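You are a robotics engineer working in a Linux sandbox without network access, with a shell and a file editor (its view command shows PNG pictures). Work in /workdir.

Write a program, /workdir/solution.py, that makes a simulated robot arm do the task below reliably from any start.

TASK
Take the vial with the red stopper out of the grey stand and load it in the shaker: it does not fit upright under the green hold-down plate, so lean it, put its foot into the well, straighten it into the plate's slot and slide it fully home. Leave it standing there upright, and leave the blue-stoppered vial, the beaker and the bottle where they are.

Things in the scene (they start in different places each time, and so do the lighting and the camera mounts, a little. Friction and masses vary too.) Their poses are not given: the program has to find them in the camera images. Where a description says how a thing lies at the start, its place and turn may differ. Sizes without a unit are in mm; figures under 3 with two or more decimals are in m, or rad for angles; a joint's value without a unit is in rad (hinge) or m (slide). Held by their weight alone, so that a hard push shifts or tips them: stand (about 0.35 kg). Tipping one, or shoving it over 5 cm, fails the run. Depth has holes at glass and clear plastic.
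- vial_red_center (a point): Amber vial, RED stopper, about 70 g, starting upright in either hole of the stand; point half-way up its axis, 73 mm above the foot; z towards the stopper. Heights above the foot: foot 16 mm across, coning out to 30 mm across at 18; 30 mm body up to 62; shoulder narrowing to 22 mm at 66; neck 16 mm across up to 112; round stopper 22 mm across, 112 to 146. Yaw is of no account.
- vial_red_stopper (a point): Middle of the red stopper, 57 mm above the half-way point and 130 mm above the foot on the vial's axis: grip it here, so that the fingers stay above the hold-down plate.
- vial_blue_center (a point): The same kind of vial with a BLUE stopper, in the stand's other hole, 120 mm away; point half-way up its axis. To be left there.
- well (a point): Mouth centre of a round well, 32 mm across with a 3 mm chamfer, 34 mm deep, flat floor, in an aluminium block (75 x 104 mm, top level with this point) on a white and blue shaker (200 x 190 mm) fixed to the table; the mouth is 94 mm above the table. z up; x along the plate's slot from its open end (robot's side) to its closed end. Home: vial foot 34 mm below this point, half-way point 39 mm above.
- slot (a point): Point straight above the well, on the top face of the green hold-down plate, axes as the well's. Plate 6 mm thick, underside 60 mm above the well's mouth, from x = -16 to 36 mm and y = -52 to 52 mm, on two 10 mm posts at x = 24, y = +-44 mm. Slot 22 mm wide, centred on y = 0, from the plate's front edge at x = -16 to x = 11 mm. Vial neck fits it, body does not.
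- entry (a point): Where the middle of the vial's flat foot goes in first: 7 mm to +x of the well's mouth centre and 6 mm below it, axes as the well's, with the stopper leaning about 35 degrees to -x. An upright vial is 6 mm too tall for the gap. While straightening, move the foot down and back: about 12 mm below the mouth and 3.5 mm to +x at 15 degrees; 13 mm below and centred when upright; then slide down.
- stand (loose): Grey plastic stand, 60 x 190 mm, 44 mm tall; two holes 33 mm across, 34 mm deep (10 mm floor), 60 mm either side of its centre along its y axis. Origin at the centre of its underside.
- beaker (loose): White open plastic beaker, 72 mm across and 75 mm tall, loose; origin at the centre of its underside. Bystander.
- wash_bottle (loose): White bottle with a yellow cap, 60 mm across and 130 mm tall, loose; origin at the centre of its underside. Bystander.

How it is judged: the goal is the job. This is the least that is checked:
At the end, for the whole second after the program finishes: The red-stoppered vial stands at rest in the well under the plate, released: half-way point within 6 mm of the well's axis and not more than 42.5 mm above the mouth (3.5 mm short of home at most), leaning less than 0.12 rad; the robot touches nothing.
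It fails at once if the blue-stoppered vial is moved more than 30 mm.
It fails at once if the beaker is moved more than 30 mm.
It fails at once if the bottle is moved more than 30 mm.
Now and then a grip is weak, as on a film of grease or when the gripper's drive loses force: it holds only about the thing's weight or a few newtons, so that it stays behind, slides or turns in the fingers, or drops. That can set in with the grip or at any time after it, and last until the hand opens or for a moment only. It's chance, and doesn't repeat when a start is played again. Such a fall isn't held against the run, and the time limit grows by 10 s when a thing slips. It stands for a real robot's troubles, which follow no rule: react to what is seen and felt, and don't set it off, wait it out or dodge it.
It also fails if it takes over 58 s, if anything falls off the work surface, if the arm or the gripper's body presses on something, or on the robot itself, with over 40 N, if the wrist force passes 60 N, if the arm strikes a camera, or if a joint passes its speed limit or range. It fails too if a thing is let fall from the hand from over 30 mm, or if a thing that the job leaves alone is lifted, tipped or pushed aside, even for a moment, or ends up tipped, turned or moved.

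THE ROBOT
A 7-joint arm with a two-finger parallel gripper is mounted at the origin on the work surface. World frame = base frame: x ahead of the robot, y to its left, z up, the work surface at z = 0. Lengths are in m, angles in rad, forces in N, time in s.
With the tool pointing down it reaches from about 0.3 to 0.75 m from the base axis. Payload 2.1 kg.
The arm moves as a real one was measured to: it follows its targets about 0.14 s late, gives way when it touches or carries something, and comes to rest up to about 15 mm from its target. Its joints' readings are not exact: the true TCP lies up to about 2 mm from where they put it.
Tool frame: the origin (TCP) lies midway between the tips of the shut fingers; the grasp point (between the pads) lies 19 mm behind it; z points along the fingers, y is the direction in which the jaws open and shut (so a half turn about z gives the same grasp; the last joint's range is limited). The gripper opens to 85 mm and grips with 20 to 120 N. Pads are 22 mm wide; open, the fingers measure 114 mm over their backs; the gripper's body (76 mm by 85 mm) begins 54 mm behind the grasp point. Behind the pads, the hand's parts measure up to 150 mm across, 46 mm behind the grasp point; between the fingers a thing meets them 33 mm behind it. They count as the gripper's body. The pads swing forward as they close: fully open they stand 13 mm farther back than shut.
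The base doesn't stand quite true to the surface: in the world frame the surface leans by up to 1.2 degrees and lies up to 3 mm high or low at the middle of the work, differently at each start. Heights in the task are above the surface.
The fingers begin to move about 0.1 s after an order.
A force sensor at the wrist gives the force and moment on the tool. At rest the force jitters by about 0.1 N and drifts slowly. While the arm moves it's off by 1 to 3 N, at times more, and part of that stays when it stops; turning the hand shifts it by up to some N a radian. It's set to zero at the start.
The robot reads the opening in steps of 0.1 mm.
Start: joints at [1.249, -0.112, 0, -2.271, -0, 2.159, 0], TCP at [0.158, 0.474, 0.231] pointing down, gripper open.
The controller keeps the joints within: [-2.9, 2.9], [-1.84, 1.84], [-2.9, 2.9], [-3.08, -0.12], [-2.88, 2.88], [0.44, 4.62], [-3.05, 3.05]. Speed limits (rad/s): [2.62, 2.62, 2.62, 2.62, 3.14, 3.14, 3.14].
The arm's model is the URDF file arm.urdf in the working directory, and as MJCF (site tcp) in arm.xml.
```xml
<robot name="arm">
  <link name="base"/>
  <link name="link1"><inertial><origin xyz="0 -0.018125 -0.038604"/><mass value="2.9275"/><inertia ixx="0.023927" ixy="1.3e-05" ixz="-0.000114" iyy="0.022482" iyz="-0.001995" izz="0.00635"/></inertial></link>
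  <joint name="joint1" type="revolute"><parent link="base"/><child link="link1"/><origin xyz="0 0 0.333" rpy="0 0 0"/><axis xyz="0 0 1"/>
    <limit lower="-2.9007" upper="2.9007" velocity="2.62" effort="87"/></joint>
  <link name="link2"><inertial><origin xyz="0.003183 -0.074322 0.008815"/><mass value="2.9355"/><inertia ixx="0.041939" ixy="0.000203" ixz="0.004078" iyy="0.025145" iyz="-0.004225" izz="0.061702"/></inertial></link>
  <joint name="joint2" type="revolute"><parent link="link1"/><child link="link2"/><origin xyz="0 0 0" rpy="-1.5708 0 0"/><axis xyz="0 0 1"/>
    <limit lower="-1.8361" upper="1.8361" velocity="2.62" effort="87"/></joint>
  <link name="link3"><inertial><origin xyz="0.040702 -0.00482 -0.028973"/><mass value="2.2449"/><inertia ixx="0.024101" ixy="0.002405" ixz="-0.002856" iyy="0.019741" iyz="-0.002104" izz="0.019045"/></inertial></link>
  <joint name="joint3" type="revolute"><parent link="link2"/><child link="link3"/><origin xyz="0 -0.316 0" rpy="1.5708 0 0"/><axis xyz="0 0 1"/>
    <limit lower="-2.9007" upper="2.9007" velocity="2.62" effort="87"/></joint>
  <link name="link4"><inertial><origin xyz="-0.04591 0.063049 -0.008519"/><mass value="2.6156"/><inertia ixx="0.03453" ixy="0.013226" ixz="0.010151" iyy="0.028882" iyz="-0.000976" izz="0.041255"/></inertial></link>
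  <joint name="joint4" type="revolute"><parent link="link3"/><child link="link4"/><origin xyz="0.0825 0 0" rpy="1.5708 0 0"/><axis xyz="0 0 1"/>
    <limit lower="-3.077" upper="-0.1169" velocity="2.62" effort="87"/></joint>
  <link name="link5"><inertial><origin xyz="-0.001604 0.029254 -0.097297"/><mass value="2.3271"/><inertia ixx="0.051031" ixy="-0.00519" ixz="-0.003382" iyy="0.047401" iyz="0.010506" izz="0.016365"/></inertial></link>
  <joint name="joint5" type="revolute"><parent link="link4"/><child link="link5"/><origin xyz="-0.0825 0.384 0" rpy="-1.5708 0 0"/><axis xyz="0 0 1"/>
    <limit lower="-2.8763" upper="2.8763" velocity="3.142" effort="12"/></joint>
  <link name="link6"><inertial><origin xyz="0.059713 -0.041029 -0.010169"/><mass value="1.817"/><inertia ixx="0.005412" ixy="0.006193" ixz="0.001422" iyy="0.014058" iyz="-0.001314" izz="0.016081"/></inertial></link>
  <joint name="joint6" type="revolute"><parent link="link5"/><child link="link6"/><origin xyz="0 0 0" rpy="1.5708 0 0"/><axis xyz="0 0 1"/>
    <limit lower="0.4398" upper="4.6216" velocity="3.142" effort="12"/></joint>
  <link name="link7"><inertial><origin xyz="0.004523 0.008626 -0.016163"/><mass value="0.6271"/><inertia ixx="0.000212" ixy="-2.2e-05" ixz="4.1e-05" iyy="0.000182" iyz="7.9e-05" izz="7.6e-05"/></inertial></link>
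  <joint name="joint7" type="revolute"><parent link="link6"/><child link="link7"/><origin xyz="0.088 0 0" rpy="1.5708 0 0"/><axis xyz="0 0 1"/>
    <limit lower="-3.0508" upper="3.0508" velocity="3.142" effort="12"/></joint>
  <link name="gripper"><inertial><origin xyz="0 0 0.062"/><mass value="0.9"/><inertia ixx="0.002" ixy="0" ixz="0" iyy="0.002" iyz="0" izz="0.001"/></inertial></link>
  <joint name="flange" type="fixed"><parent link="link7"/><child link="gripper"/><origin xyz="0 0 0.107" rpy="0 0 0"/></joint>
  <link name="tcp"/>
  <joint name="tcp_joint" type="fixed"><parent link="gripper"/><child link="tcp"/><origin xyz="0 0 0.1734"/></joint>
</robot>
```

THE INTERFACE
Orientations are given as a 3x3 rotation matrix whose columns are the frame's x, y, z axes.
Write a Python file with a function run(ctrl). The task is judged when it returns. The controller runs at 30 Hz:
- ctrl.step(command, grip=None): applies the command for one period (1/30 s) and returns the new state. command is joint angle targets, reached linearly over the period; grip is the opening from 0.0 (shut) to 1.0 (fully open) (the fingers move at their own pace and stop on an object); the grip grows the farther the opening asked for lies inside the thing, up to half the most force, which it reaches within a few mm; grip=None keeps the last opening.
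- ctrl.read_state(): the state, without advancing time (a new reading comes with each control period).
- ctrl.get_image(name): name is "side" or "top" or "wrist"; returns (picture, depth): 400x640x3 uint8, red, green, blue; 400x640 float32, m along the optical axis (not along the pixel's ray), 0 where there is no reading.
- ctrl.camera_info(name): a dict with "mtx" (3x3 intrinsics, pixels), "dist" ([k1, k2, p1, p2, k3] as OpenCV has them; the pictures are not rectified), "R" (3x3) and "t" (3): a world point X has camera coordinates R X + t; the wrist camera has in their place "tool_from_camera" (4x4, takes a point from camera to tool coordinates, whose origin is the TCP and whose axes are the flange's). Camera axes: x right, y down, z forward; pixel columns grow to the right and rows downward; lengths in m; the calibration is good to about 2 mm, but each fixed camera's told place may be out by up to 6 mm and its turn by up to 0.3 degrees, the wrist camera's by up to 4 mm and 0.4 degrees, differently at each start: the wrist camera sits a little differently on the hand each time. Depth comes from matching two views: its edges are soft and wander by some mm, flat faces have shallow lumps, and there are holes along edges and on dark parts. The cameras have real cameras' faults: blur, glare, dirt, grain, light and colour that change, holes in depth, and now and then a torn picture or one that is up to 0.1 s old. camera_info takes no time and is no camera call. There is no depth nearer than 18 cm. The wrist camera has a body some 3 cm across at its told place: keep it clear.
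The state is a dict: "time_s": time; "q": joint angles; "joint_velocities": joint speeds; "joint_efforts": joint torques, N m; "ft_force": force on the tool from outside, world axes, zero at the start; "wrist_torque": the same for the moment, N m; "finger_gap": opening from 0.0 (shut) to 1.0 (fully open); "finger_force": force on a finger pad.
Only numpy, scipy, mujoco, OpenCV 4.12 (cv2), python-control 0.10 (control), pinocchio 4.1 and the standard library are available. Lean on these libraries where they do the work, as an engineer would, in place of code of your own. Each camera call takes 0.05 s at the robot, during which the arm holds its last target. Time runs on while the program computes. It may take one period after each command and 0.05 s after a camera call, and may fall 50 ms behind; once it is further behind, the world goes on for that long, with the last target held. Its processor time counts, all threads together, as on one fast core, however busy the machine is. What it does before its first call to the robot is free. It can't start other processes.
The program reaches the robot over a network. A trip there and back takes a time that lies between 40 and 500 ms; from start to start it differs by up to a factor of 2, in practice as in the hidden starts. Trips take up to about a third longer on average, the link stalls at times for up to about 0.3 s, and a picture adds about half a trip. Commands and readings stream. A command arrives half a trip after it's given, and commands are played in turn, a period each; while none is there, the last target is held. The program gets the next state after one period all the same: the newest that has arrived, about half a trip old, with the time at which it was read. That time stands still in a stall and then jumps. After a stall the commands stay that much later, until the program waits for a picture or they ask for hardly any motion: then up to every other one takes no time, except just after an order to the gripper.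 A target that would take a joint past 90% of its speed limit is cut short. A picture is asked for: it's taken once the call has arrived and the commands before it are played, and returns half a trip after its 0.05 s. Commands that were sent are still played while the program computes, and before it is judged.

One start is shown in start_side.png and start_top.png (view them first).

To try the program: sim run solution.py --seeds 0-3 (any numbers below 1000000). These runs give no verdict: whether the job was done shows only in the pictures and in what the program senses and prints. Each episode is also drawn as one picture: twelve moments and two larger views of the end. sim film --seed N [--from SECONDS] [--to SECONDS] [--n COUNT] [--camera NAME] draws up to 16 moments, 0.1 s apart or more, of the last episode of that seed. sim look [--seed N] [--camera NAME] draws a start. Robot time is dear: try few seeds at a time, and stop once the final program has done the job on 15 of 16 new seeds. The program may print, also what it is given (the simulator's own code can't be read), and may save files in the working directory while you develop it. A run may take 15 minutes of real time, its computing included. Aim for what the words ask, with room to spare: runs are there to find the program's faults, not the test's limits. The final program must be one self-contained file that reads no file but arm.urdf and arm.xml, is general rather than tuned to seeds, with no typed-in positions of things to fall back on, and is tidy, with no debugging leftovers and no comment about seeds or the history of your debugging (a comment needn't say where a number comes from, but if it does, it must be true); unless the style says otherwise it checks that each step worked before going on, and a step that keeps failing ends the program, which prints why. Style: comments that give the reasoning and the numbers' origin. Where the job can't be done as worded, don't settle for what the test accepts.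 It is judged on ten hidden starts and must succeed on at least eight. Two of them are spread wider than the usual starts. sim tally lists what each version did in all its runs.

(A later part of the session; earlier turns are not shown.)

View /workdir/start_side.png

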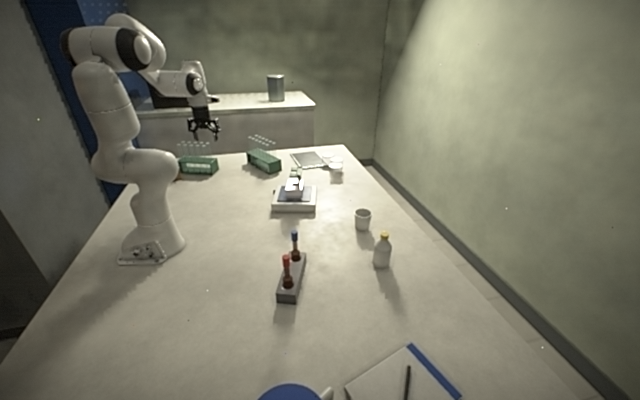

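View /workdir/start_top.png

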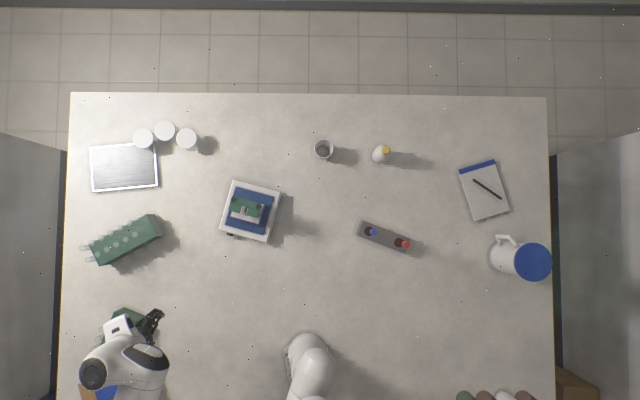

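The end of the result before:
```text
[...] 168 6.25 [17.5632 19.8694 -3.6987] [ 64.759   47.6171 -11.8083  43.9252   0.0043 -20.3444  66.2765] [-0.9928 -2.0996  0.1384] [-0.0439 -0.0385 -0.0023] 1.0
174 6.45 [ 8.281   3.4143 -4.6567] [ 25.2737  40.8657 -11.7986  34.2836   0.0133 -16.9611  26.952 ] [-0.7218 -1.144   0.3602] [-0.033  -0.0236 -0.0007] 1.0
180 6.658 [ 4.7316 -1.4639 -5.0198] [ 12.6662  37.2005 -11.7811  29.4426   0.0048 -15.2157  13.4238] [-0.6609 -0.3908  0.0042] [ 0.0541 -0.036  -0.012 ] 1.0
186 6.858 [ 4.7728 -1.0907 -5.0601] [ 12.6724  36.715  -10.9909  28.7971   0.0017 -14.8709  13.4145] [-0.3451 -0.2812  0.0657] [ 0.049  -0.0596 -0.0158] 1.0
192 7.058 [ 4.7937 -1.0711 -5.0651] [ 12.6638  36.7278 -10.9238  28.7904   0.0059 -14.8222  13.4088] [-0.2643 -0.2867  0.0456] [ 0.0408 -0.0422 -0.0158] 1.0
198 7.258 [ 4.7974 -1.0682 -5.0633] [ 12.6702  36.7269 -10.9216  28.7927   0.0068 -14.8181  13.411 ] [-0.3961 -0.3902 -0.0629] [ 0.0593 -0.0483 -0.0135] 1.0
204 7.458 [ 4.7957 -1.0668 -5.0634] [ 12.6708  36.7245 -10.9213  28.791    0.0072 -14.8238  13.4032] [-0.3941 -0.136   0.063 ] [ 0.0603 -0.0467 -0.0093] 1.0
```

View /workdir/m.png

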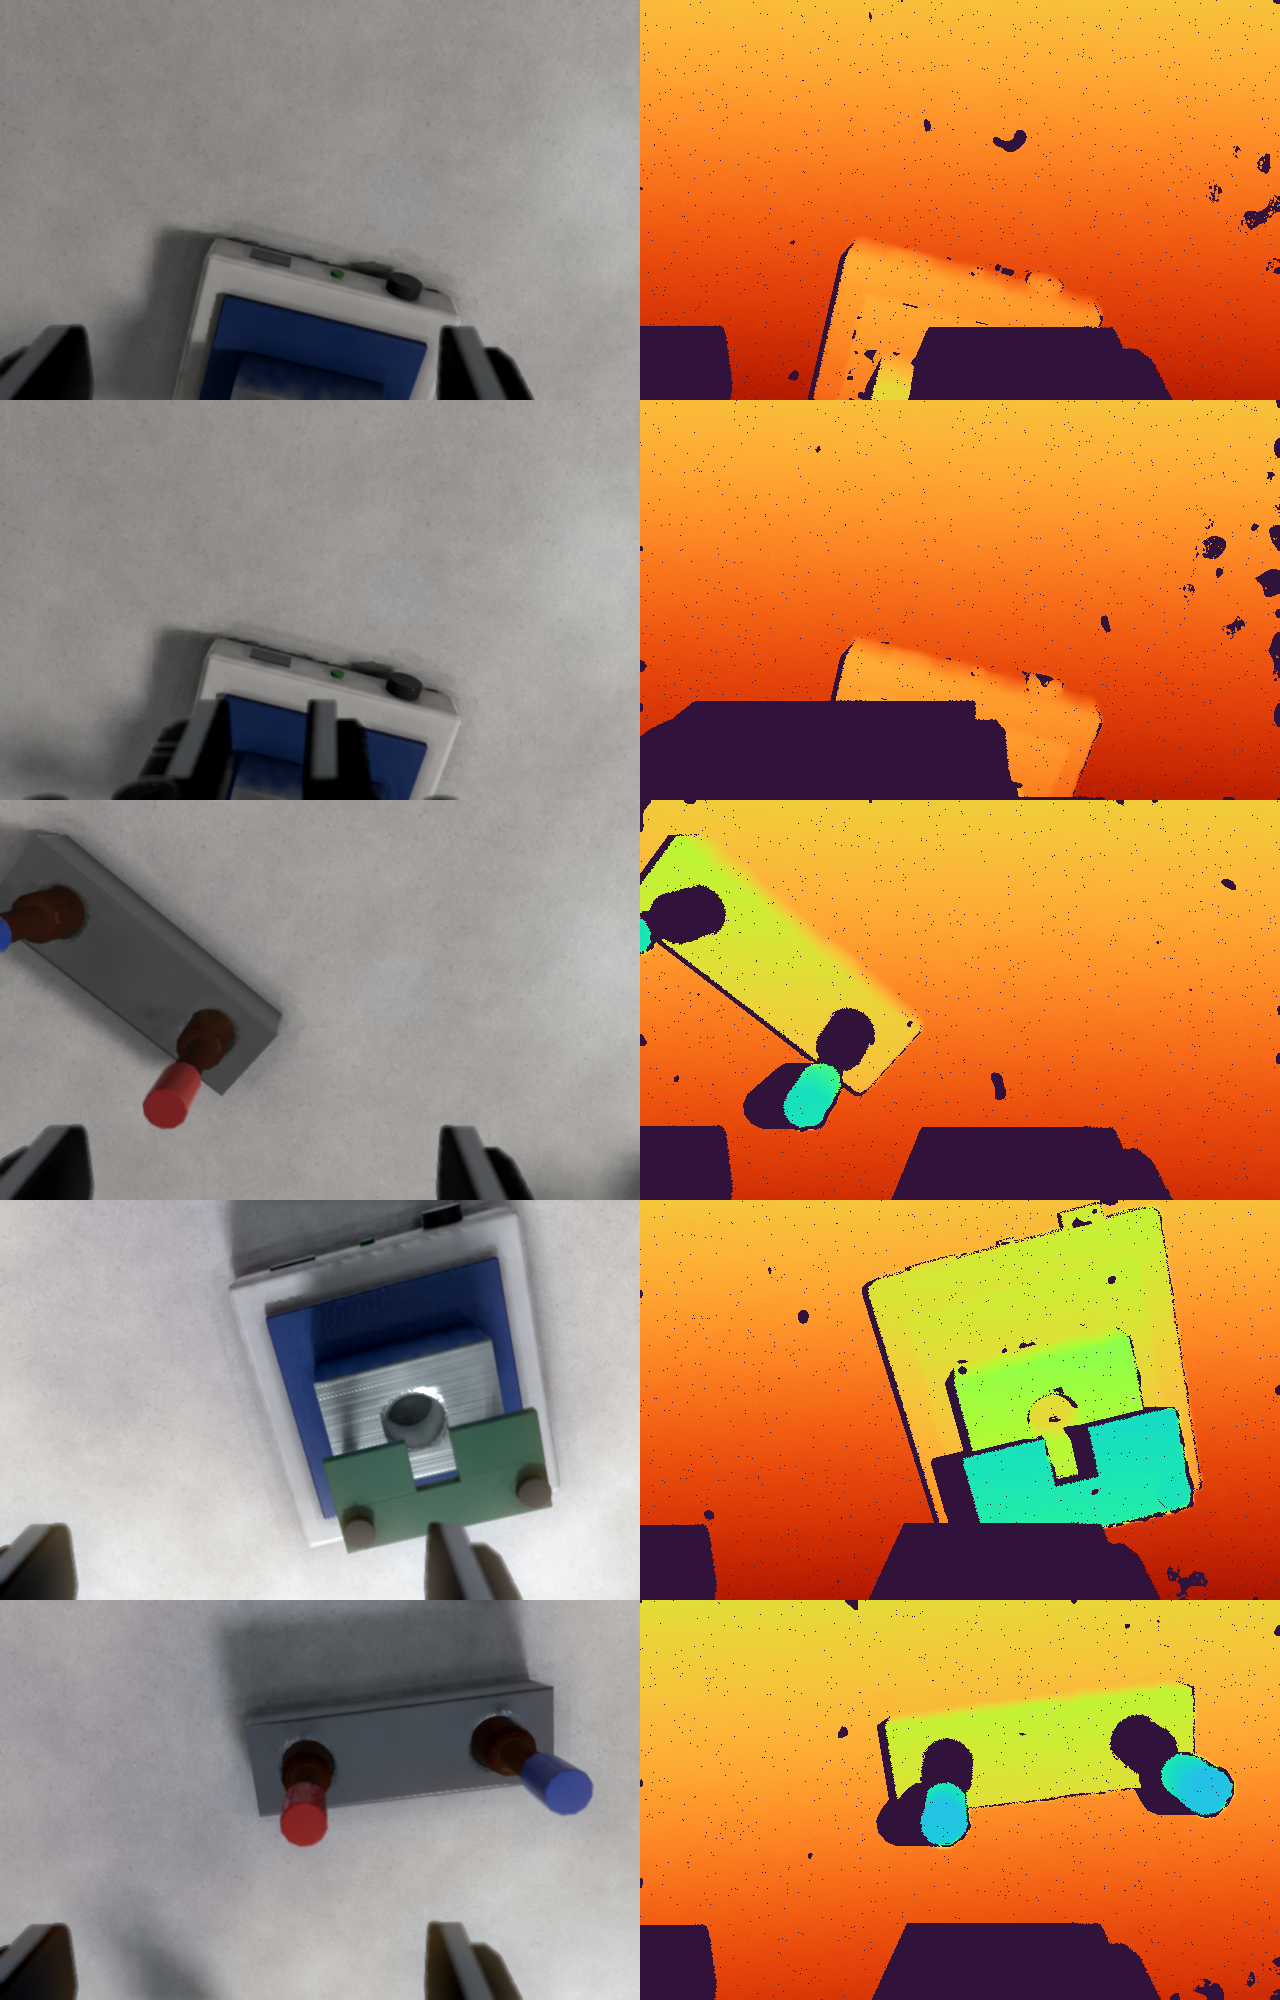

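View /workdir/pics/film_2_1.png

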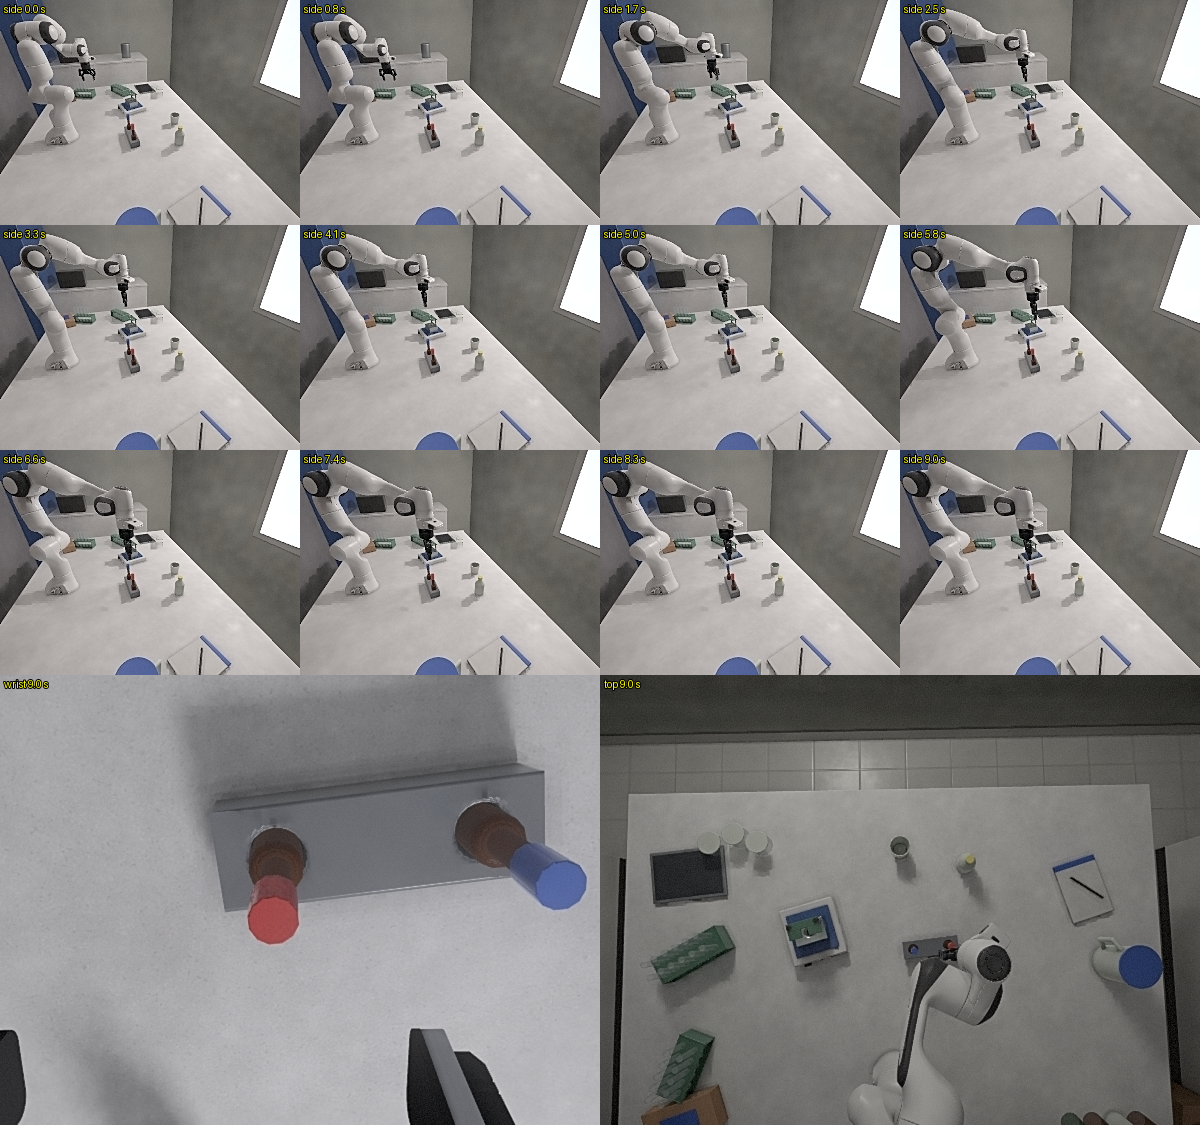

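```bash
cd /workdir; python -c "import matplotlib; print(matplotlib.__version__)"; cat > probe2.py <<'E'
import numpy as np, pickle, time
E
sed -n '1,/^def run/p' probe.py | sed '$d' > probe2.py; cat >> probe2.py <<'E'
def run(c):
    out={'log':[]}
    s=c.read_state(); q=np.array(s['q'])
    def st(cmd): out['log'].append((cmd.copy(),c.step(cmd)))
    def go(q1,T,hold=.4):
        nonlocal q
        N=int(T*30)
        for i in range(1,N+1+int(hold*30)):
            u=min(1,i/N); u=u**3*(10-15*u+6*u*u); st(q+(q1-q)*u)
        q=q1
    D=np.diag([1.,-1,-1])
    go(ik(np.array([.45,.2,.36]),D,q),1.8)
    # slow sines, each joint its own period
    per=np.array([3.1,4.3,3.7,2.7,4.9,3.4,2.3]); amp=np.array([.05,.05,.06,.06,.1,.1,.1])
    for i in range(270):
        t=i/30; st(q+amp*np.sin(2*np.pi*t/per)*min(1,t,9-t))
    go(ik(np.array([.42,.2,.34]),Ro.from_euler('y',-.6).as_matrix()@D,q),1.5)
    for i in range(90):
        t=i/30; st(q+amp*.6*np.sin(2*np.pi*t/per*4)*min(1,t*2,6-2*t))
    go(q,.1)
    go(ik(np.array([.6,-.2,.30]),D,q),2.)
    pickle.dump(out,open(f'data/dyn_{int(time.time()*1000)}.pkl','wb'))
E
sim run probe2.py --seeds 3-4
```

```text
3.11.2
seed 3: ran (20.33 s)
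  peaks (forces smoothed over 0.04 s; joint_speed as a share of its limit): {'wrist_N': 2.51, 'joint_speed': 0.37}
seed 4: ran (20.34 s)
  peaks (forces smoothed over 0.04 s; joint_speed as a share of its limit): {'wrist_N': 2.5, 'joint_speed': 0.37}
seed 3 drawn, picture: /workdir/pics/film_4_3.png
seed 4 drawn, picture: /workdir/pics/film_4_4.png
2 run
```

```bash
cd /workdir; cat > id.py <<'E'
import pickle,glob,numpy as np,mujoco
import matplotlib; matplotlib.use('Agg'); import matplotlib.pyplot as plt
from probe import m,d,fk
np.set_printoptions(precision=3,suppress=True,linewidth=160)
fig,ax=plt.subplots(7,3,figsize=(20,16))
for k,f in enumerate(sorted(glob.glob('data/dyn*'))):
    L=pickle.load(open(f,'rb'))['log']
    c=np.array([l[0] for l in L]); g=lambda n:np.array([l[1][n] for l in L])
    t=g('time_s');q=g('q');v=g('joint_velocities');e=g('joint_efforts')
    print(t[:12],np.unique(np.round(np.diff(t),3),return_counts=True))
    G=[]
    for qq in q:
        d.qpos[:]=qq;d.qvel[:]=0;mujoco.mj_forward(m,d);G.append(d.qfrc_bias.copy())
    tc=np.arange(1,len(c)+1)/30
    for j in range(7):
        if k==0: ax[j,0].plot(tc[60:345],c[60:345,j]);ax[j,0].plot(t[60:345],q[60:345,j])
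        ax[j,1].plot(t,np.clip(q[:,j]-np.interp(t-.17,tc,c[:,j]),-.06,.06)); ax[j,1].grid(True)
        ax[j,2].plot(v[:,j],(e-G)[:,j],'.');ax[j,2].set_xlim(-.3,.3);ax[j,2].grid(True)
plt.tight_layout();plt.savefig('m.png',dpi=80)
E
python id.py
```

View /workdir/m.png

```text
[0.008 0.042 0.075 0.108 0.133 0.175 0.208 0.233 0.267 0.308 0.342 0.375] (array([0.   , 0.017, 0.025, 0.033, 0.042, 0.125, 0.242]), array([  8,   1,  94, 373,  91,   1,   1]))
[0.017 0.05  0.083 0.117 0.15  0.175 0.208 0.25  0.283 0.308 0.35  0.383] (array([0.   , 0.008, 0.025, 0.033, 0.042, 0.058, 0.1  ]), array([  4,   1, 107, 347, 107,   1,   2]))
```

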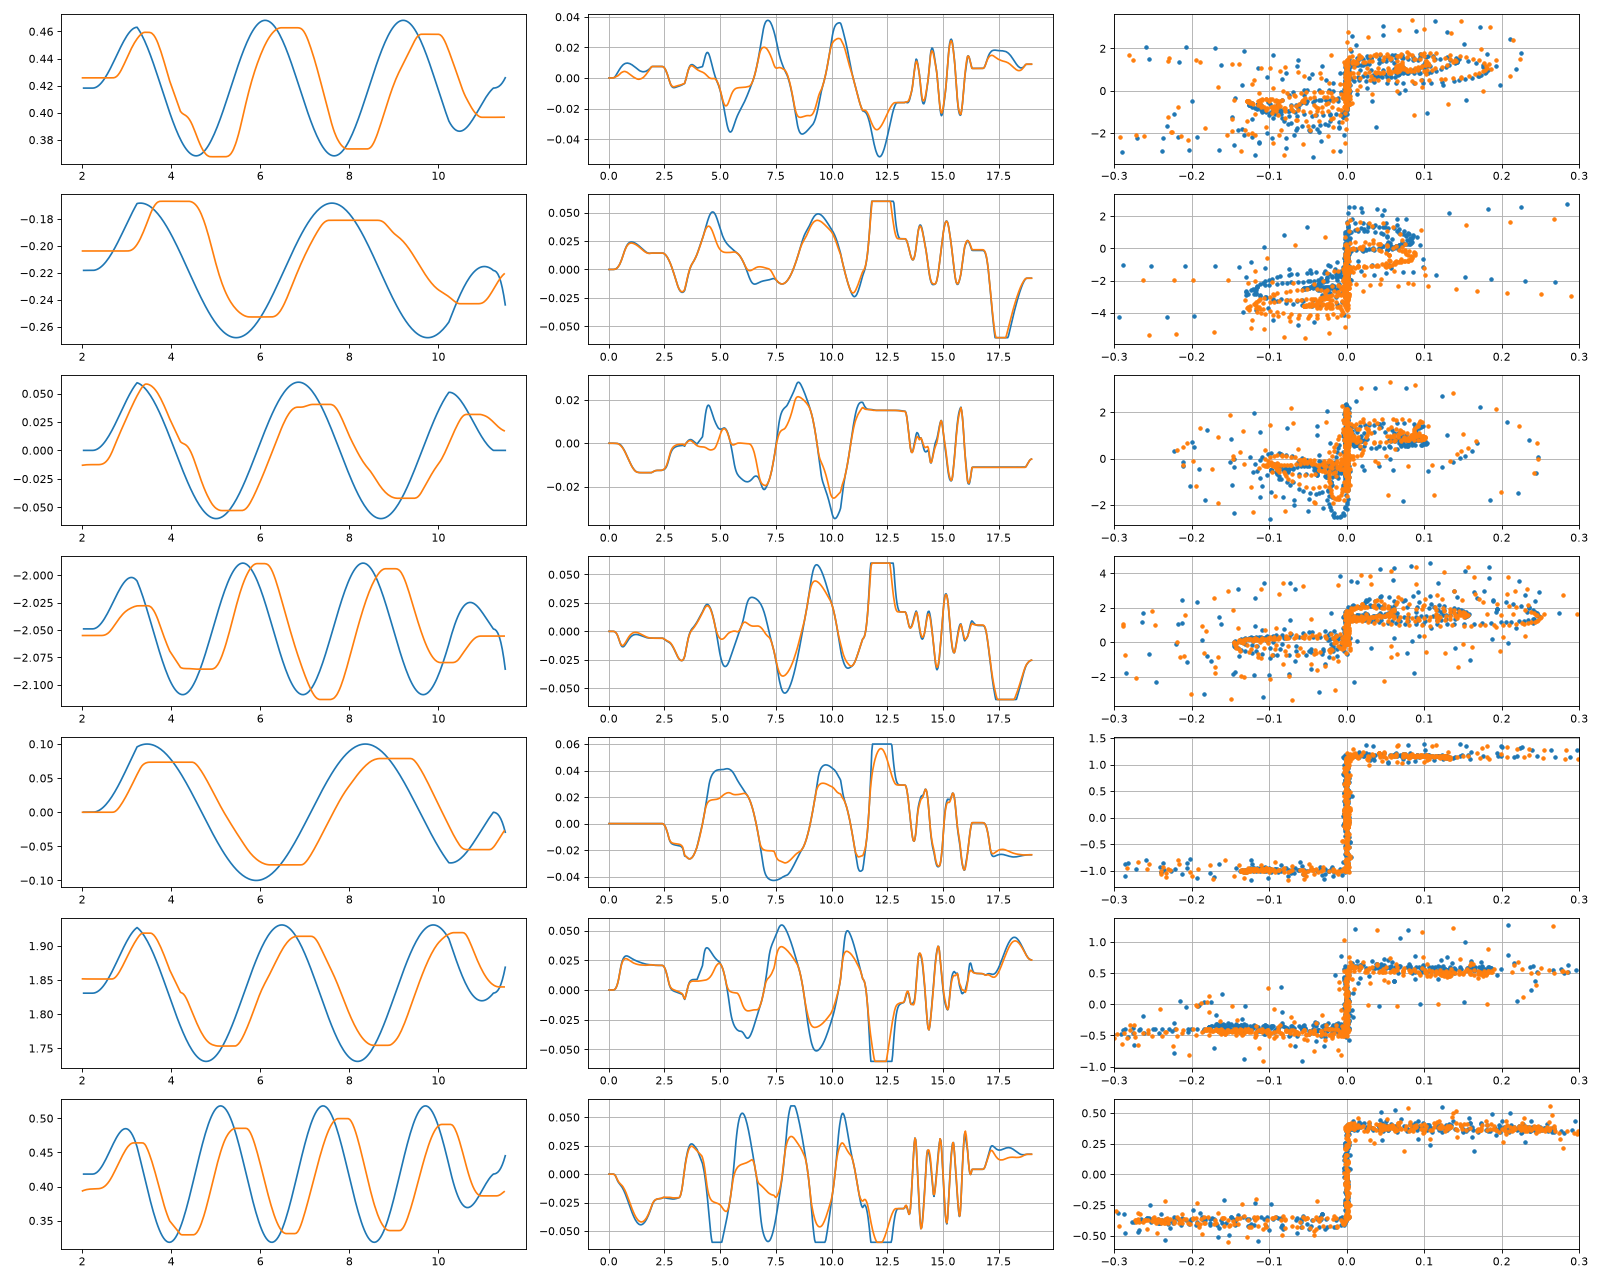

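```bash
cd /workdir; cat > id2.py <<'E'
import pickle,glob,numpy as np,mujoco
from scipy.optimize import least_squares
from scipy.signal import savgol_filter
from probe import m,d,fk
import matplotlib; matplotlib.use('Agg'); import matplotlib.pyplot as plt
np.set_printoptions(precision=3,suppress=True,linewidth=160)
R=[]
for f in sorted(glob.glob('data/dyn*')):
    L=pickle.load(open(f,'rb'))['log']
    c=np.array([l[0] for l in L]); g=lambda n:np.array([l[1][n] for l in L])
    t=g('time_s');q=g('q');v=g('joint_velocities');e=g('joint_efforts')
    G=[];Js=[];P=[]
    for qq in q:
        d.qpos[:]=qq;d.qvel[:]=0;mujoco.mj_forward(m,d);G.append(d.qfrc_bias.copy())
        J=np.zeros((6,7)); mujoco.mj_jacSite(m,d,J[:3],J[3:],0);Js.append(J);P.append(d.site_xmat[0].reshape(3,3)[:,2].copy())
    R.append(dict(c=c,t=t,q=q,v=v,e=e,G=np.array(G),J=np.array(Js),z=np.array(P),tc=np.arange(1,len(c)+1)/30))
    print('stalls',t[1:][np.diff(t)>.05],np.diff(t)[np.diff(t)>.05])
knots=np.arange(0,20.1,.5)
def pred(x,k):
    r=R[k];Kq=x[:7];Dq=x[7:14];kx,kr,dx,dr,off=x[14:19];y=x[19+k*(14+len(knots)):]
    b=y[:7];sc=y[7:14];dl=np.interp(r['t'],knots,y[14:14+len(knots)])
    e=np.stack([np.interp(r['t']-dl,r['tc'],r['c'][:,j]) for j in range(7)],1)-r['q']
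    J=r['J'].copy(); J[:,:3]+=np.cross(J[:,3:].transpose(0,2,1),-off*r['z'][:,None]).transpose(0,2,1)
    w=np.einsum('nij,nj->ni',J,e)*np.repeat([kx,kr],3)-np.einsum('nij,nj->ni',J,r['v'])*np.repeat([dx,dr],3)
    return Kq*e-Dq*r['v']+np.einsum('nij,ni->nj',J,w)+b+sc*r['G'],y[14:14+len(knots)]
W=np.array([1,1,1,1,4,4,4])
def res(x):
    o=[]
    for k in range(len(R)):
        p,dl=pred(x,k);o+=[((p-(R[k]['e']-R[k]['G']))*W).ravel(),np.diff(dl)*10]
    return np.concatenate(o)
x0=np.r_[40,30,50,25,35,25,10,4,6,5,5,3,2,1,400,15,37,2,.17,np.tile(np.r_[np.zeros(14),np.ones(len(knots))*.08],len(R))]
s=least_squares(res,x0,loss='soft_l1',f_scale=.2,x_scale='jac');x=s.x
print(x[:7],x[7:14],x[14:19],np.std(s.fun))
fig,ax=plt.subplots(7,2,figsize=(20,16))
for k in range(2):
    p,dl=pred(x,k);y=x[19+k*(14+len(knots)):];print(y[:7],y[7:14],dl)
    for j in range(7): ax[j,k].plot(R[k]['t'],(R[k]['e']-R[k]['G'])[:,j]);ax[j,k].plot(R[k]['t'],p[:,j])
    r=R[k]; tau=p-y[:7]-y[7:14]*r['G']
    _,u=np.unique(r['t'],return_index=True); a=np.zeros_like(r['v']);a[u]=np.gradient(r['v'][u],r['t'][u],axis=0)
    I=[]
    for q,v,aa,G in zip(r['q'],r['v'],a,r['G']):
        d.qpos[:]=q;d.qvel[:]=v;d.qacc[:]=aa;mujoco.mj_inverse(m,d);I.append(d.qfrc_inverse-G)
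    I=np.array(I)
    for j in range(7):
        ok=abs(r['v'][:,j])>.02; A=np.c_[np.sign(r['v'][ok,j]),r['v'][ok,j],np.ones(ok.sum())]
        b=(tau-I)[ok,j];co=least_squares(lambda z:A@z-b,np.zeros(3),loss='soft_l1',f_scale=.1).x;print(j,co,np.median(abs(A@co-b)))
plt.tight_layout();plt.savefig('m.png',dpi=80)
E
python id2.py
```

```text
stalls [ 4.208 16.108] [0.242 0.125]
stalls [ 7.417 11.183 13.05 ] [0.1   0.1   0.058]
[39.891 30.192 50.06  24.856 34.785 24.687  9.965] [5.049 6.056 5.636 5.557 2.91  2.179 0.982] [399.115  14.882  35.616   1.942   0.172] 0.1470918094341209
[-0.04   0.468 -0.024  0.659 -0.016  0.232 -0.08 ] [-80.236  -0.      0.067  -0.026   0.044  -0.088   0.908] [0.048 0.063 0.065 0.066 0.07  0.067 0.067 0.066 0.067 0.244 0.23  0.233 0.233 0.231 0.233 0.232 0.233 0.234 0.232 0.23  0.231 0.233 0.232 0.233 0.231 0.235
 0.136 0.064 0.065 0.064 0.066 0.065 0.066 0.208 0.064 0.066 0.067 0.074 0.086 0.086 0.086]
0 [ 0.877 -0.316  0.174] 0.09399652468082059
1 [ 1.435 -0.177 -1.367] 0.11489085151067435
2 [0.735 0.201 0.236] 0.08036379932381221
3 [ 0.847 -0.101  0.872] 0.05152290030136353
4 [ 1.078 -0.044  0.068] 0.012183719286403383
5 [ 0.497 -0.061  0.098] 0.023729323587925233
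6 [ 0.38  -0.02   0.084] 0.010724736561417814
[ 0.067 -0.35   0.099  1.34   0.016 -0.096 -0.069] [-82.401   0.008  -0.107  -0.059  -0.01    0.025   1.158] [0.066 0.061 0.06  0.059 0.064 0.057 0.058 0.057 0.059 0.058 0.058 0.058 0.058 0.061 0.052 0.104 0.126 0.123 0.124 0.124 0.123 0.124 0.125 0.124 0.124 0.125
 0.063 0.057 0.057 0.056 0.058 0.057 0.057 0.053 0.057 0.057 0.056 0.047 0.041 0.041 0.041]
0 [ 0.879 -0.346  0.177] 0.11056469154146842
1 [ 1.435 -0.108 -1.347] 0.14515498608451338
2 [0.712 0.51  0.226] 0.0736775474943831
3 [ 0.835 -0.045  0.871] 0.06464685412033133
4 [ 1.083 -0.051  0.073] 0.011115104422053601
5 [ 0.495 -0.047  0.098] 0.02857889986670148
6 [ 0.377 -0.01   0.076] 0.014079541864946782
```

```bash
cd /workdir; cat >> id2.py <<'E'
x[:19]=np.r_[40,30,50,25,35,25,10,4,6,5,5,3,2,1,400,15,37,2,.1734]
s=least_squares(lambda y:res(np.r_[x[:19],y]),x[19:],loss='soft_l1',f_scale=.2,x_scale='jac');x[19:]=s.x;print(np.std(s.fun))
T=[];V=[];GG=[];Q=[];TT=[]
for k in range(2):
    p,dl=pred(x,k);y=x[19+k*(14+len(knots)):];r=R[k]; tau=p-y[:7]-y[7:14]*r['G']
    _,u=np.unique(r['t'],return_index=True); a=np.zeros_like(r['v']);a[u]=np.gradient(r['v'][u],r['t'][u],axis=0)
    I=[]
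    for q,v,aa,G in zip(r['q'],r['v'],a,r['G']):
        d.qpos[:]=q;d.qvel[:]=v;d.qacc[:]=aa;mujoco.mj_inverse(m,d);I.append(d.qfrc_inverse-G)
    T.append(tau-np.array(I));V.append(r['v']);GG.append(r['G']);Q.append(r['q']);TT.append(r['t'])
T,V,GG,Q,TT=map(np.concatenate,(T,V,GG,Q,TT))
fig,ax=plt.subplots(7,3,figsize=(20,16))
for j in range(7):
    ok=abs(V[:,j])>.012;sg=np.sign(V[ok,j]);A=np.c_[sg,np.ones(ok.sum()),V[ok,j]];b=T[ok,j]
    co=least_squares(lambda z:A@z-b,np.zeros(3),loss='soft_l1',f_scale=.05).x;print(j,co,np.median(abs(A@co-b)))
    ax[j,0].scatter(V[:,j],T[:,j],c=TT,s=6);ax[j,0].set_xlim(-.2,.2);ax[j,0].set_ylim(co[1]-2*co[0],co[1]+2*co[0])
    ax[j,1].scatter(TT[ok],b-A@co,c=sg,s=6);ax[j,1].set_ylim(-.7,.7);ax[j,1].grid()
    ax[j,2].scatter(GG[ok,j],b-A@co,c=sg,s=6);ax[j,2].set_ylim(-.7,.7);ax[j,2].grid()
plt.tight_layout();plt.savefig('m.png',dpi=80)
E
python id2.py | tail -8
cat > clr.py <<'E'
import numpy as np
hs=np.r_[np.linspace(0,18,19),np.linspace(19,62,44),63,64,65,66,np.linspace(66.01,112,30)]
rs=np.interp(hs,[0,18,62,66,66.01,112],[8,15,15,11,8,8])
a=np.linspace(0,np.pi,19)
P=np.array([(r*np.cos(t),r*np.sin(t),h) for h,r in zip(hs,rs) for t in a])
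def seg(p,a,b):
    a=np.array(a,float);b=np.array(b,float);u=np.clip((p-a)@(b-a)/((b-a)@(b-a)),0,1);return np.linalg.norm(p-a-u[:,None]*(b-a),axis=1)
def clr(x,z,th):
    c,s=np.cos(th),np.sin(th);X=x+c*P[:,0]-s*P[:,2];Z=z+s*P[:,0]+c*P[:,2];Y=P[:,1]
    r=np.hypot(X,Y);p=np.c_[r,Z]
    d=np.minimum.reduce([seg(p,(16,-34),(16,-3)),seg(p,(16,-3),(19,0)),seg(p,(19,0),(60,0))])
    d[(Z<0)&(r>np.interp(Z,[-3,0],[16,19]))]*=-1
    def box(lo,hi):
        q=np.maximum(np.array(lo)-np.c_[X,Y,Z],np.c_[X,Y,Z]-np.array(hi));return (np.linalg.norm(np.maximum(q,0),axis=1)+np.minimum(q.max(1),0)).min()
    return d.min(),box((-16,11,60),(36,52,66))
for deg in (35,30,25,20,15,12,10,7,5,0):
    th=np.radians(deg);o=[]
    for z in (-3,-6,-8,-10,-12,-14):
        b=max((clr(x,z,th)[0],x) for x in np.arange(-2,12,.5));o.append('z%d x%.1f w%.1f p%.1f'%(z,b[1],b[0],clr(b[1],z,th)[1]))
    print(deg,' | '.join(o))
for x,z in((7,-6),(5,0),(3,5),(0,10),(-5,15),(-5,20),(-10,18.6),(-15,20),(-20,20)):print(x,z,np.round(clr(x,z,np.radians(35)),1))
E
python clr.py
```

View /workdir/m.png

```text
0.1829138639203681
0 [0.879 0.172 0.223] 0.09130203233833889
1 [ 1.425 -1.368 -0.329] 0.12926036105837646
2 [0.717 0.226 0.658] 0.08696983699815802
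3 [0.819 0.875 0.416] 0.06855723265640545
4 [ 1.092  0.074 -0.214] 0.014792329604405019
5 [0.503 0.093 0.071] 0.036903565686418616
6 [ 0.379  0.079 -0.063] 0.015040593738798097
35 z-3 x7.0 w4.3 p6.2 | z-6 x7.0 w2.5 p8.7 | z-8 x8.0 w1.4 p10.4 | z-10 x8.5 w0.9 p12.2 | z-12 x9.0 w0.4 p14.1 | z-14 x9.5 w-0.4 p15.9
30 z-3 x5.0 w5.3 p3.8 | z-6 x5.5 w3.3 p6.4 | z-8 x6.5 w2.5 p8.1 | z-10 x7.5 w1.6 p9.7 | z-12 x8.0 w1.1 p10.8 | z-14 x8.5 w0.6 p11.3
25 z-3 x3.5 w5.9 p1.8 | z-6 x4.5 w4.3 p4.2 | z-8 x5.0 w3.4 p5.8 | z-10 x6.0 w2.7 p6.6 | z-12 x7.0 w1.7 p6.6 | z-14 x7.5 w1.2 p6.9
20 z-3 x2.5 w6.5 p0.5 | z-6 x3.5 w5.0 p2.6 | z-8 x4.0 w4.3 p3.9 | z-10 x5.0 w3.4 p3.8 | z-12 x5.5 w2.8 p3.9 | z-14 x6.0 w1.9 p4.0
15 z-3 x1.5 w6.7 p-0.3 | z-6 x2.5 w5.7 p1.4 | z-8 x3.0 w4.9 p3.0 | z-10 x3.5 w4.1 p3.0 | z-12 x4.0 w3.4 p3.0 | z-14 x4.5 w2.6 p3.0
12 z-3 x1.5 w6.9 p-0.8 | z-6 x2.0 w5.9 p0.9 | z-8 x2.5 w5.1 p2.7 | z-10 x3.0 w4.3 p3.0 | z-12 x3.0 w3.5 p3.0 | z-14 x3.5 w2.8 p3.0
10 z-3 x1.0 w7.1 p-1.0 | z-6 x1.5 w6.0 p0.7 | z-8 x2.0 w5.3 p2.4 | z-10 x2.5 w4.4 p3.0 | z-12 x2.5 w3.7 p3.0 | z-14 x3.0 w3.1 p3.0
7 z-3 x0.5 w7.1 p-1.1 | z-6 x1.0 w6.1 p0.3 | z-8 x1.5 w5.4 p2.1 | z-10 x1.5 w4.7 p3.0 | z-12 x2.0 w3.9 p3.0 | z-14 x2.0 w3.2 p3.0
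5 z-3 x0.5 w7.3 p-1.1 | z-6 x1.0 w6.1 p0.2 | z-8 x1.0 w5.6 p2.0 | z-10 x1.0 w4.7 p3.0 | z-12 x1.5 w3.9 p3.0 | z-14 x1.5 w3.4 p3.0
0 z-3 x0.0 w7.5 p-1.0 | z-6 x0.0 w6.4 p0.0 | z-8 x0.0 w5.6 p2.0 | z-10 x0.0 w4.9 p3.0 | z-12 x0.0 w4.2 p3.0 | z-14 x0.0 w3.5 p3.0
7 -6 [2.5 8.7]
5 0 [5.9 5.5]
3 5 [8.9 4.6]
0 10 [11.4  4.3]
-5 15 [12.8  5.2]
-5 20 [17.1  2.8]
-10 18.6 [14.2  6.8]
-15 20 [15.4  9.8]
-20 20 [15.4 13.5]
```

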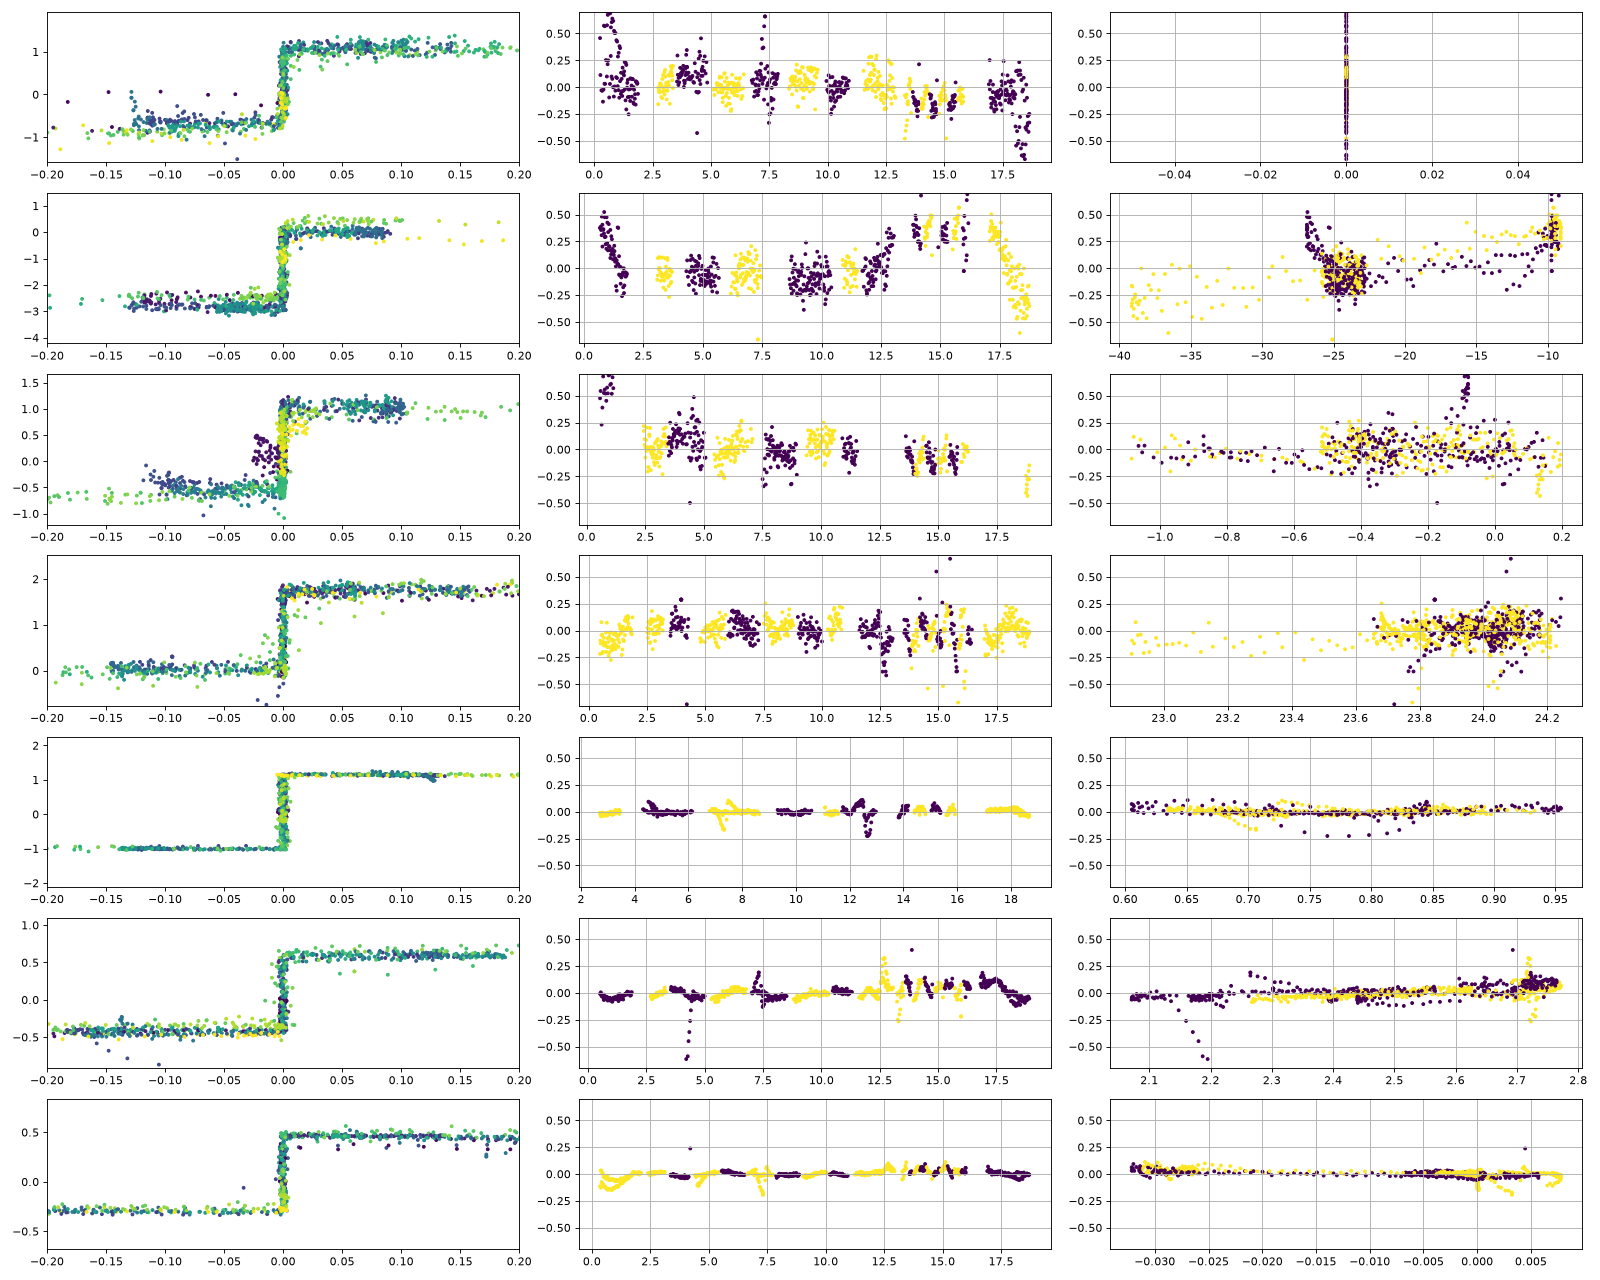

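```bash
cd /workdir; cat > v2.py <<'E'
import pickle,glob,cv2,numpy as np
from probe import *
np.set_printoptions(precision=3,suppress=True,linewidth=160)
rows=[]
for f in sorted(glob.glob('data/probe*')):
    o=pickle.load(open(f,'rb'));im,dp=o['top'];I=o['info']['top']
    uv=np.dstack(np.meshgrid(np.arange(640.),np.arange(400.))).reshape(-1,1,2)
    r=np.c_[cv2.undistortPoints(uv,I['mtx'],I['dist'])[:,0],np.ones(len(uv))]
    X=((r*dp.reshape(-1,1)-I['t'])@I['R']).reshape(400,640,3)
    h=cv2.applyColorMap(np.clip((X[...,2]+.02)/.22*255,0,255).astype('u1'),cv2.COLORMAP_TURBO);h[dp==0]=0
    rows.append(cv2.resize(np.hstack([im[110:290,170:450,::-1],h[110:290,170:450]]),None,fx=3,fy=3,interpolation=0))
    i=im.astype(int);g=(i[...,1]-i[...,0]>20)&(X[...,2]>.13)&(X[...,2]<.19)&(abs(X[...,1])<.4);print(np.median(X[g],0),g.sum())
    g=(i[...,0]-i[...,1]>50)&(abs(X[...,1])<.4)&(dp>0);print(X[g][:,2],np.median(X[g],0))
cv2.imwrite('m.png',np.vstack(rows))
D=np.diag([1.,-1,-1])
for x,y in((.38,.15),(.42,.2),(.46,.2),(.52,.2)):
  for yaw in(-.35,0,.35):
    for h in (33,18,10):
        Rz=Ro.from_euler('z',yaw).as_matrix();R=Rz@Ro.from_euler('y',-np.radians(h)).as_matrix()@D
        p=np.array([x,y,.094])+Rz@np.array([-.010-.071,0,.015+.109])+R[:,2]*.019
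        q=ik(p,R,np.array([.4,-.3,0,-2.3,0,2.1,.4]));print(x,y,yaw,h,q)
E
python v2.py
```

View /workdir/m.png

```text
[0.67  0.202 0.169] 131
[0.152 0.158 0.155 0.146 0.158 0.163 0.16  0.154 0.152 0.145 0.156 0.151 0.154 0.15  0.141 0.147 0.15  0.146 0.143 0.136 0.125 0.115 0.11 ] [ 0.485 -0.261  0.15 ]
[0.501 0.282 0.159] 218
[0.156 0.147 0.121 0.157 0.156 0.156 0.144 0.116 0.155 0.155 0.161 0.152 0.131 0.145 0.154 0.159 0.157 0.151 0.14  0.143 0.151 0.15  0.149 0.139] [ 0.433 -0.179  0.151]
0.38 0.15 -0.35 33 [ 0.766 -0.706  0.    -2.978 -0.789  2.38   1.673]
0.38 0.15 -0.35 18 [ 0.656 -0.666  0.    -2.907 -0.386  2.375  1.267]
0.38 0.15 -0.35 10 [ 0.601 -0.619  0.    -2.849 -0.195  2.323  1.078]
0.38 0.15 0 33 [ 0.553 -0.978  0.    -3.193 -0.631  2.635  1.046]
0.38 0.15 0 18 [ 0.537 -0.831  0.    -3.036 -0.254  2.461  0.714]
0.38 0.15 0 10 [ 0.509 -0.736  0.    -2.938 -0.119  2.351  0.587]
0.38 0.15 0.35 33 [ 0.385 -1.126 -0.    -3.311 -0.051  2.76   0.076]
0.38 0.15 0.35 18 [ 0.387 -0.909 -0.    -3.091 -0.019  2.496  0.051]
0.38 0.15 0.35 10 [ 0.386 -0.787 -0.    -2.973 -0.009  2.361  0.041]
0.42 0.2 -0.35 33 [ 0.779 -0.446  0.    -2.786 -0.84   2.42   1.755]
0.42 0.2 -0.35 18 [ 0.689 -0.426  0.    -2.727 -0.415  2.42   1.337]
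0.42 0.2 -0.35 10 [ 0.646 -0.393  0.    -2.673 -0.209  2.365  1.139]
0.42 0.2 0 33 [ 0.58  -0.629  0.    -2.985 -0.833  2.726  1.291]
0.42 0.2 0 18 [ 0.59  -0.558  0.    -2.864 -0.312  2.547  0.829]
0.42 0.2 0 10 [ 0.571 -0.493  0.    -2.772 -0.143  2.421  0.672]
0.42 0.2 0.35 33 [ 0.43  -0.715  0.    -3.134 -0.287  2.987  0.35 ]
0.42 0.2 0.35 18 [ 0.475 -0.628  0.    -2.936 -0.077  2.619  0.186]
0.42 0.2 0.35 10 [ 0.473 -0.545  0.    -2.82  -0.033  2.448  0.147]
0.46 0.2 -0.35 33 [ 0.693 -0.347  0.    -2.706 -0.87   2.479  1.715]
0.46 0.2 -0.35 18 [ 0.624 -0.323  0.    -2.64  -0.415  2.455  1.278]
0.46 0.2 -0.35 10 [ 0.588 -0.289  0.    -2.579 -0.205  2.384  1.081]
0.46 0.2 0 33 [ 0.494 -0.49   0.    -2.89  -0.881  2.8    1.276]
0.46 0.2 0 18 [ 0.528 -0.434  0.    -2.773 -0.303  2.592  0.767]
0.46 0.2 0 10 [ 0.517 -0.375  0.    -2.675 -0.135  2.448  0.614]
0.46 0.2 0.35 33 [ 0.384 -0.542  0.    -3.032 -0.239  3.064  0.266]
0.46 0.2 0.35 18 [ 0.427 -0.485 -0.    -2.836 -0.052  2.663  0.119]
0.46 0.2 0.35 10 [ 0.426 -0.415 -0.    -2.718 -0.021  2.477  0.092]
0.52 0.2 -0.35 33 [ 0.592 -0.201  0.    -2.572 -0.893  2.541  1.654]
0.52 0.2 -0.35 18 [ 0.546 -0.172  0.    -2.494 -0.405  2.482  1.197]
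0.52 0.2 -0.35 10 [ 0.518 -0.137  0.    -2.424 -0.196  2.391  1.005]
0.52 0.2 0 33 [ 0.405 -0.305  0.    -2.737 -0.911  2.867  1.238]
0.52 0.2 0 18 [ 0.458 -0.263  0.    -2.621 -0.28   2.626  0.683]
0.52 0.2 0 10 [ 0.451 -0.209  0.    -2.517 -0.121  2.461  0.54 ]
0.52 0.2 0.35 33 [ 0.355 -0.335 -0.    -2.872 -0.091  3.113  0.095]
0.52 0.2 0.35 18 [ 0.371 -0.297 -0.    -2.674 -0.015  2.691  0.034]
0.52 0.2 0.35 10 [ 0.371 -0.238 -0.    -2.553 -0.006  2.489  0.026]
```

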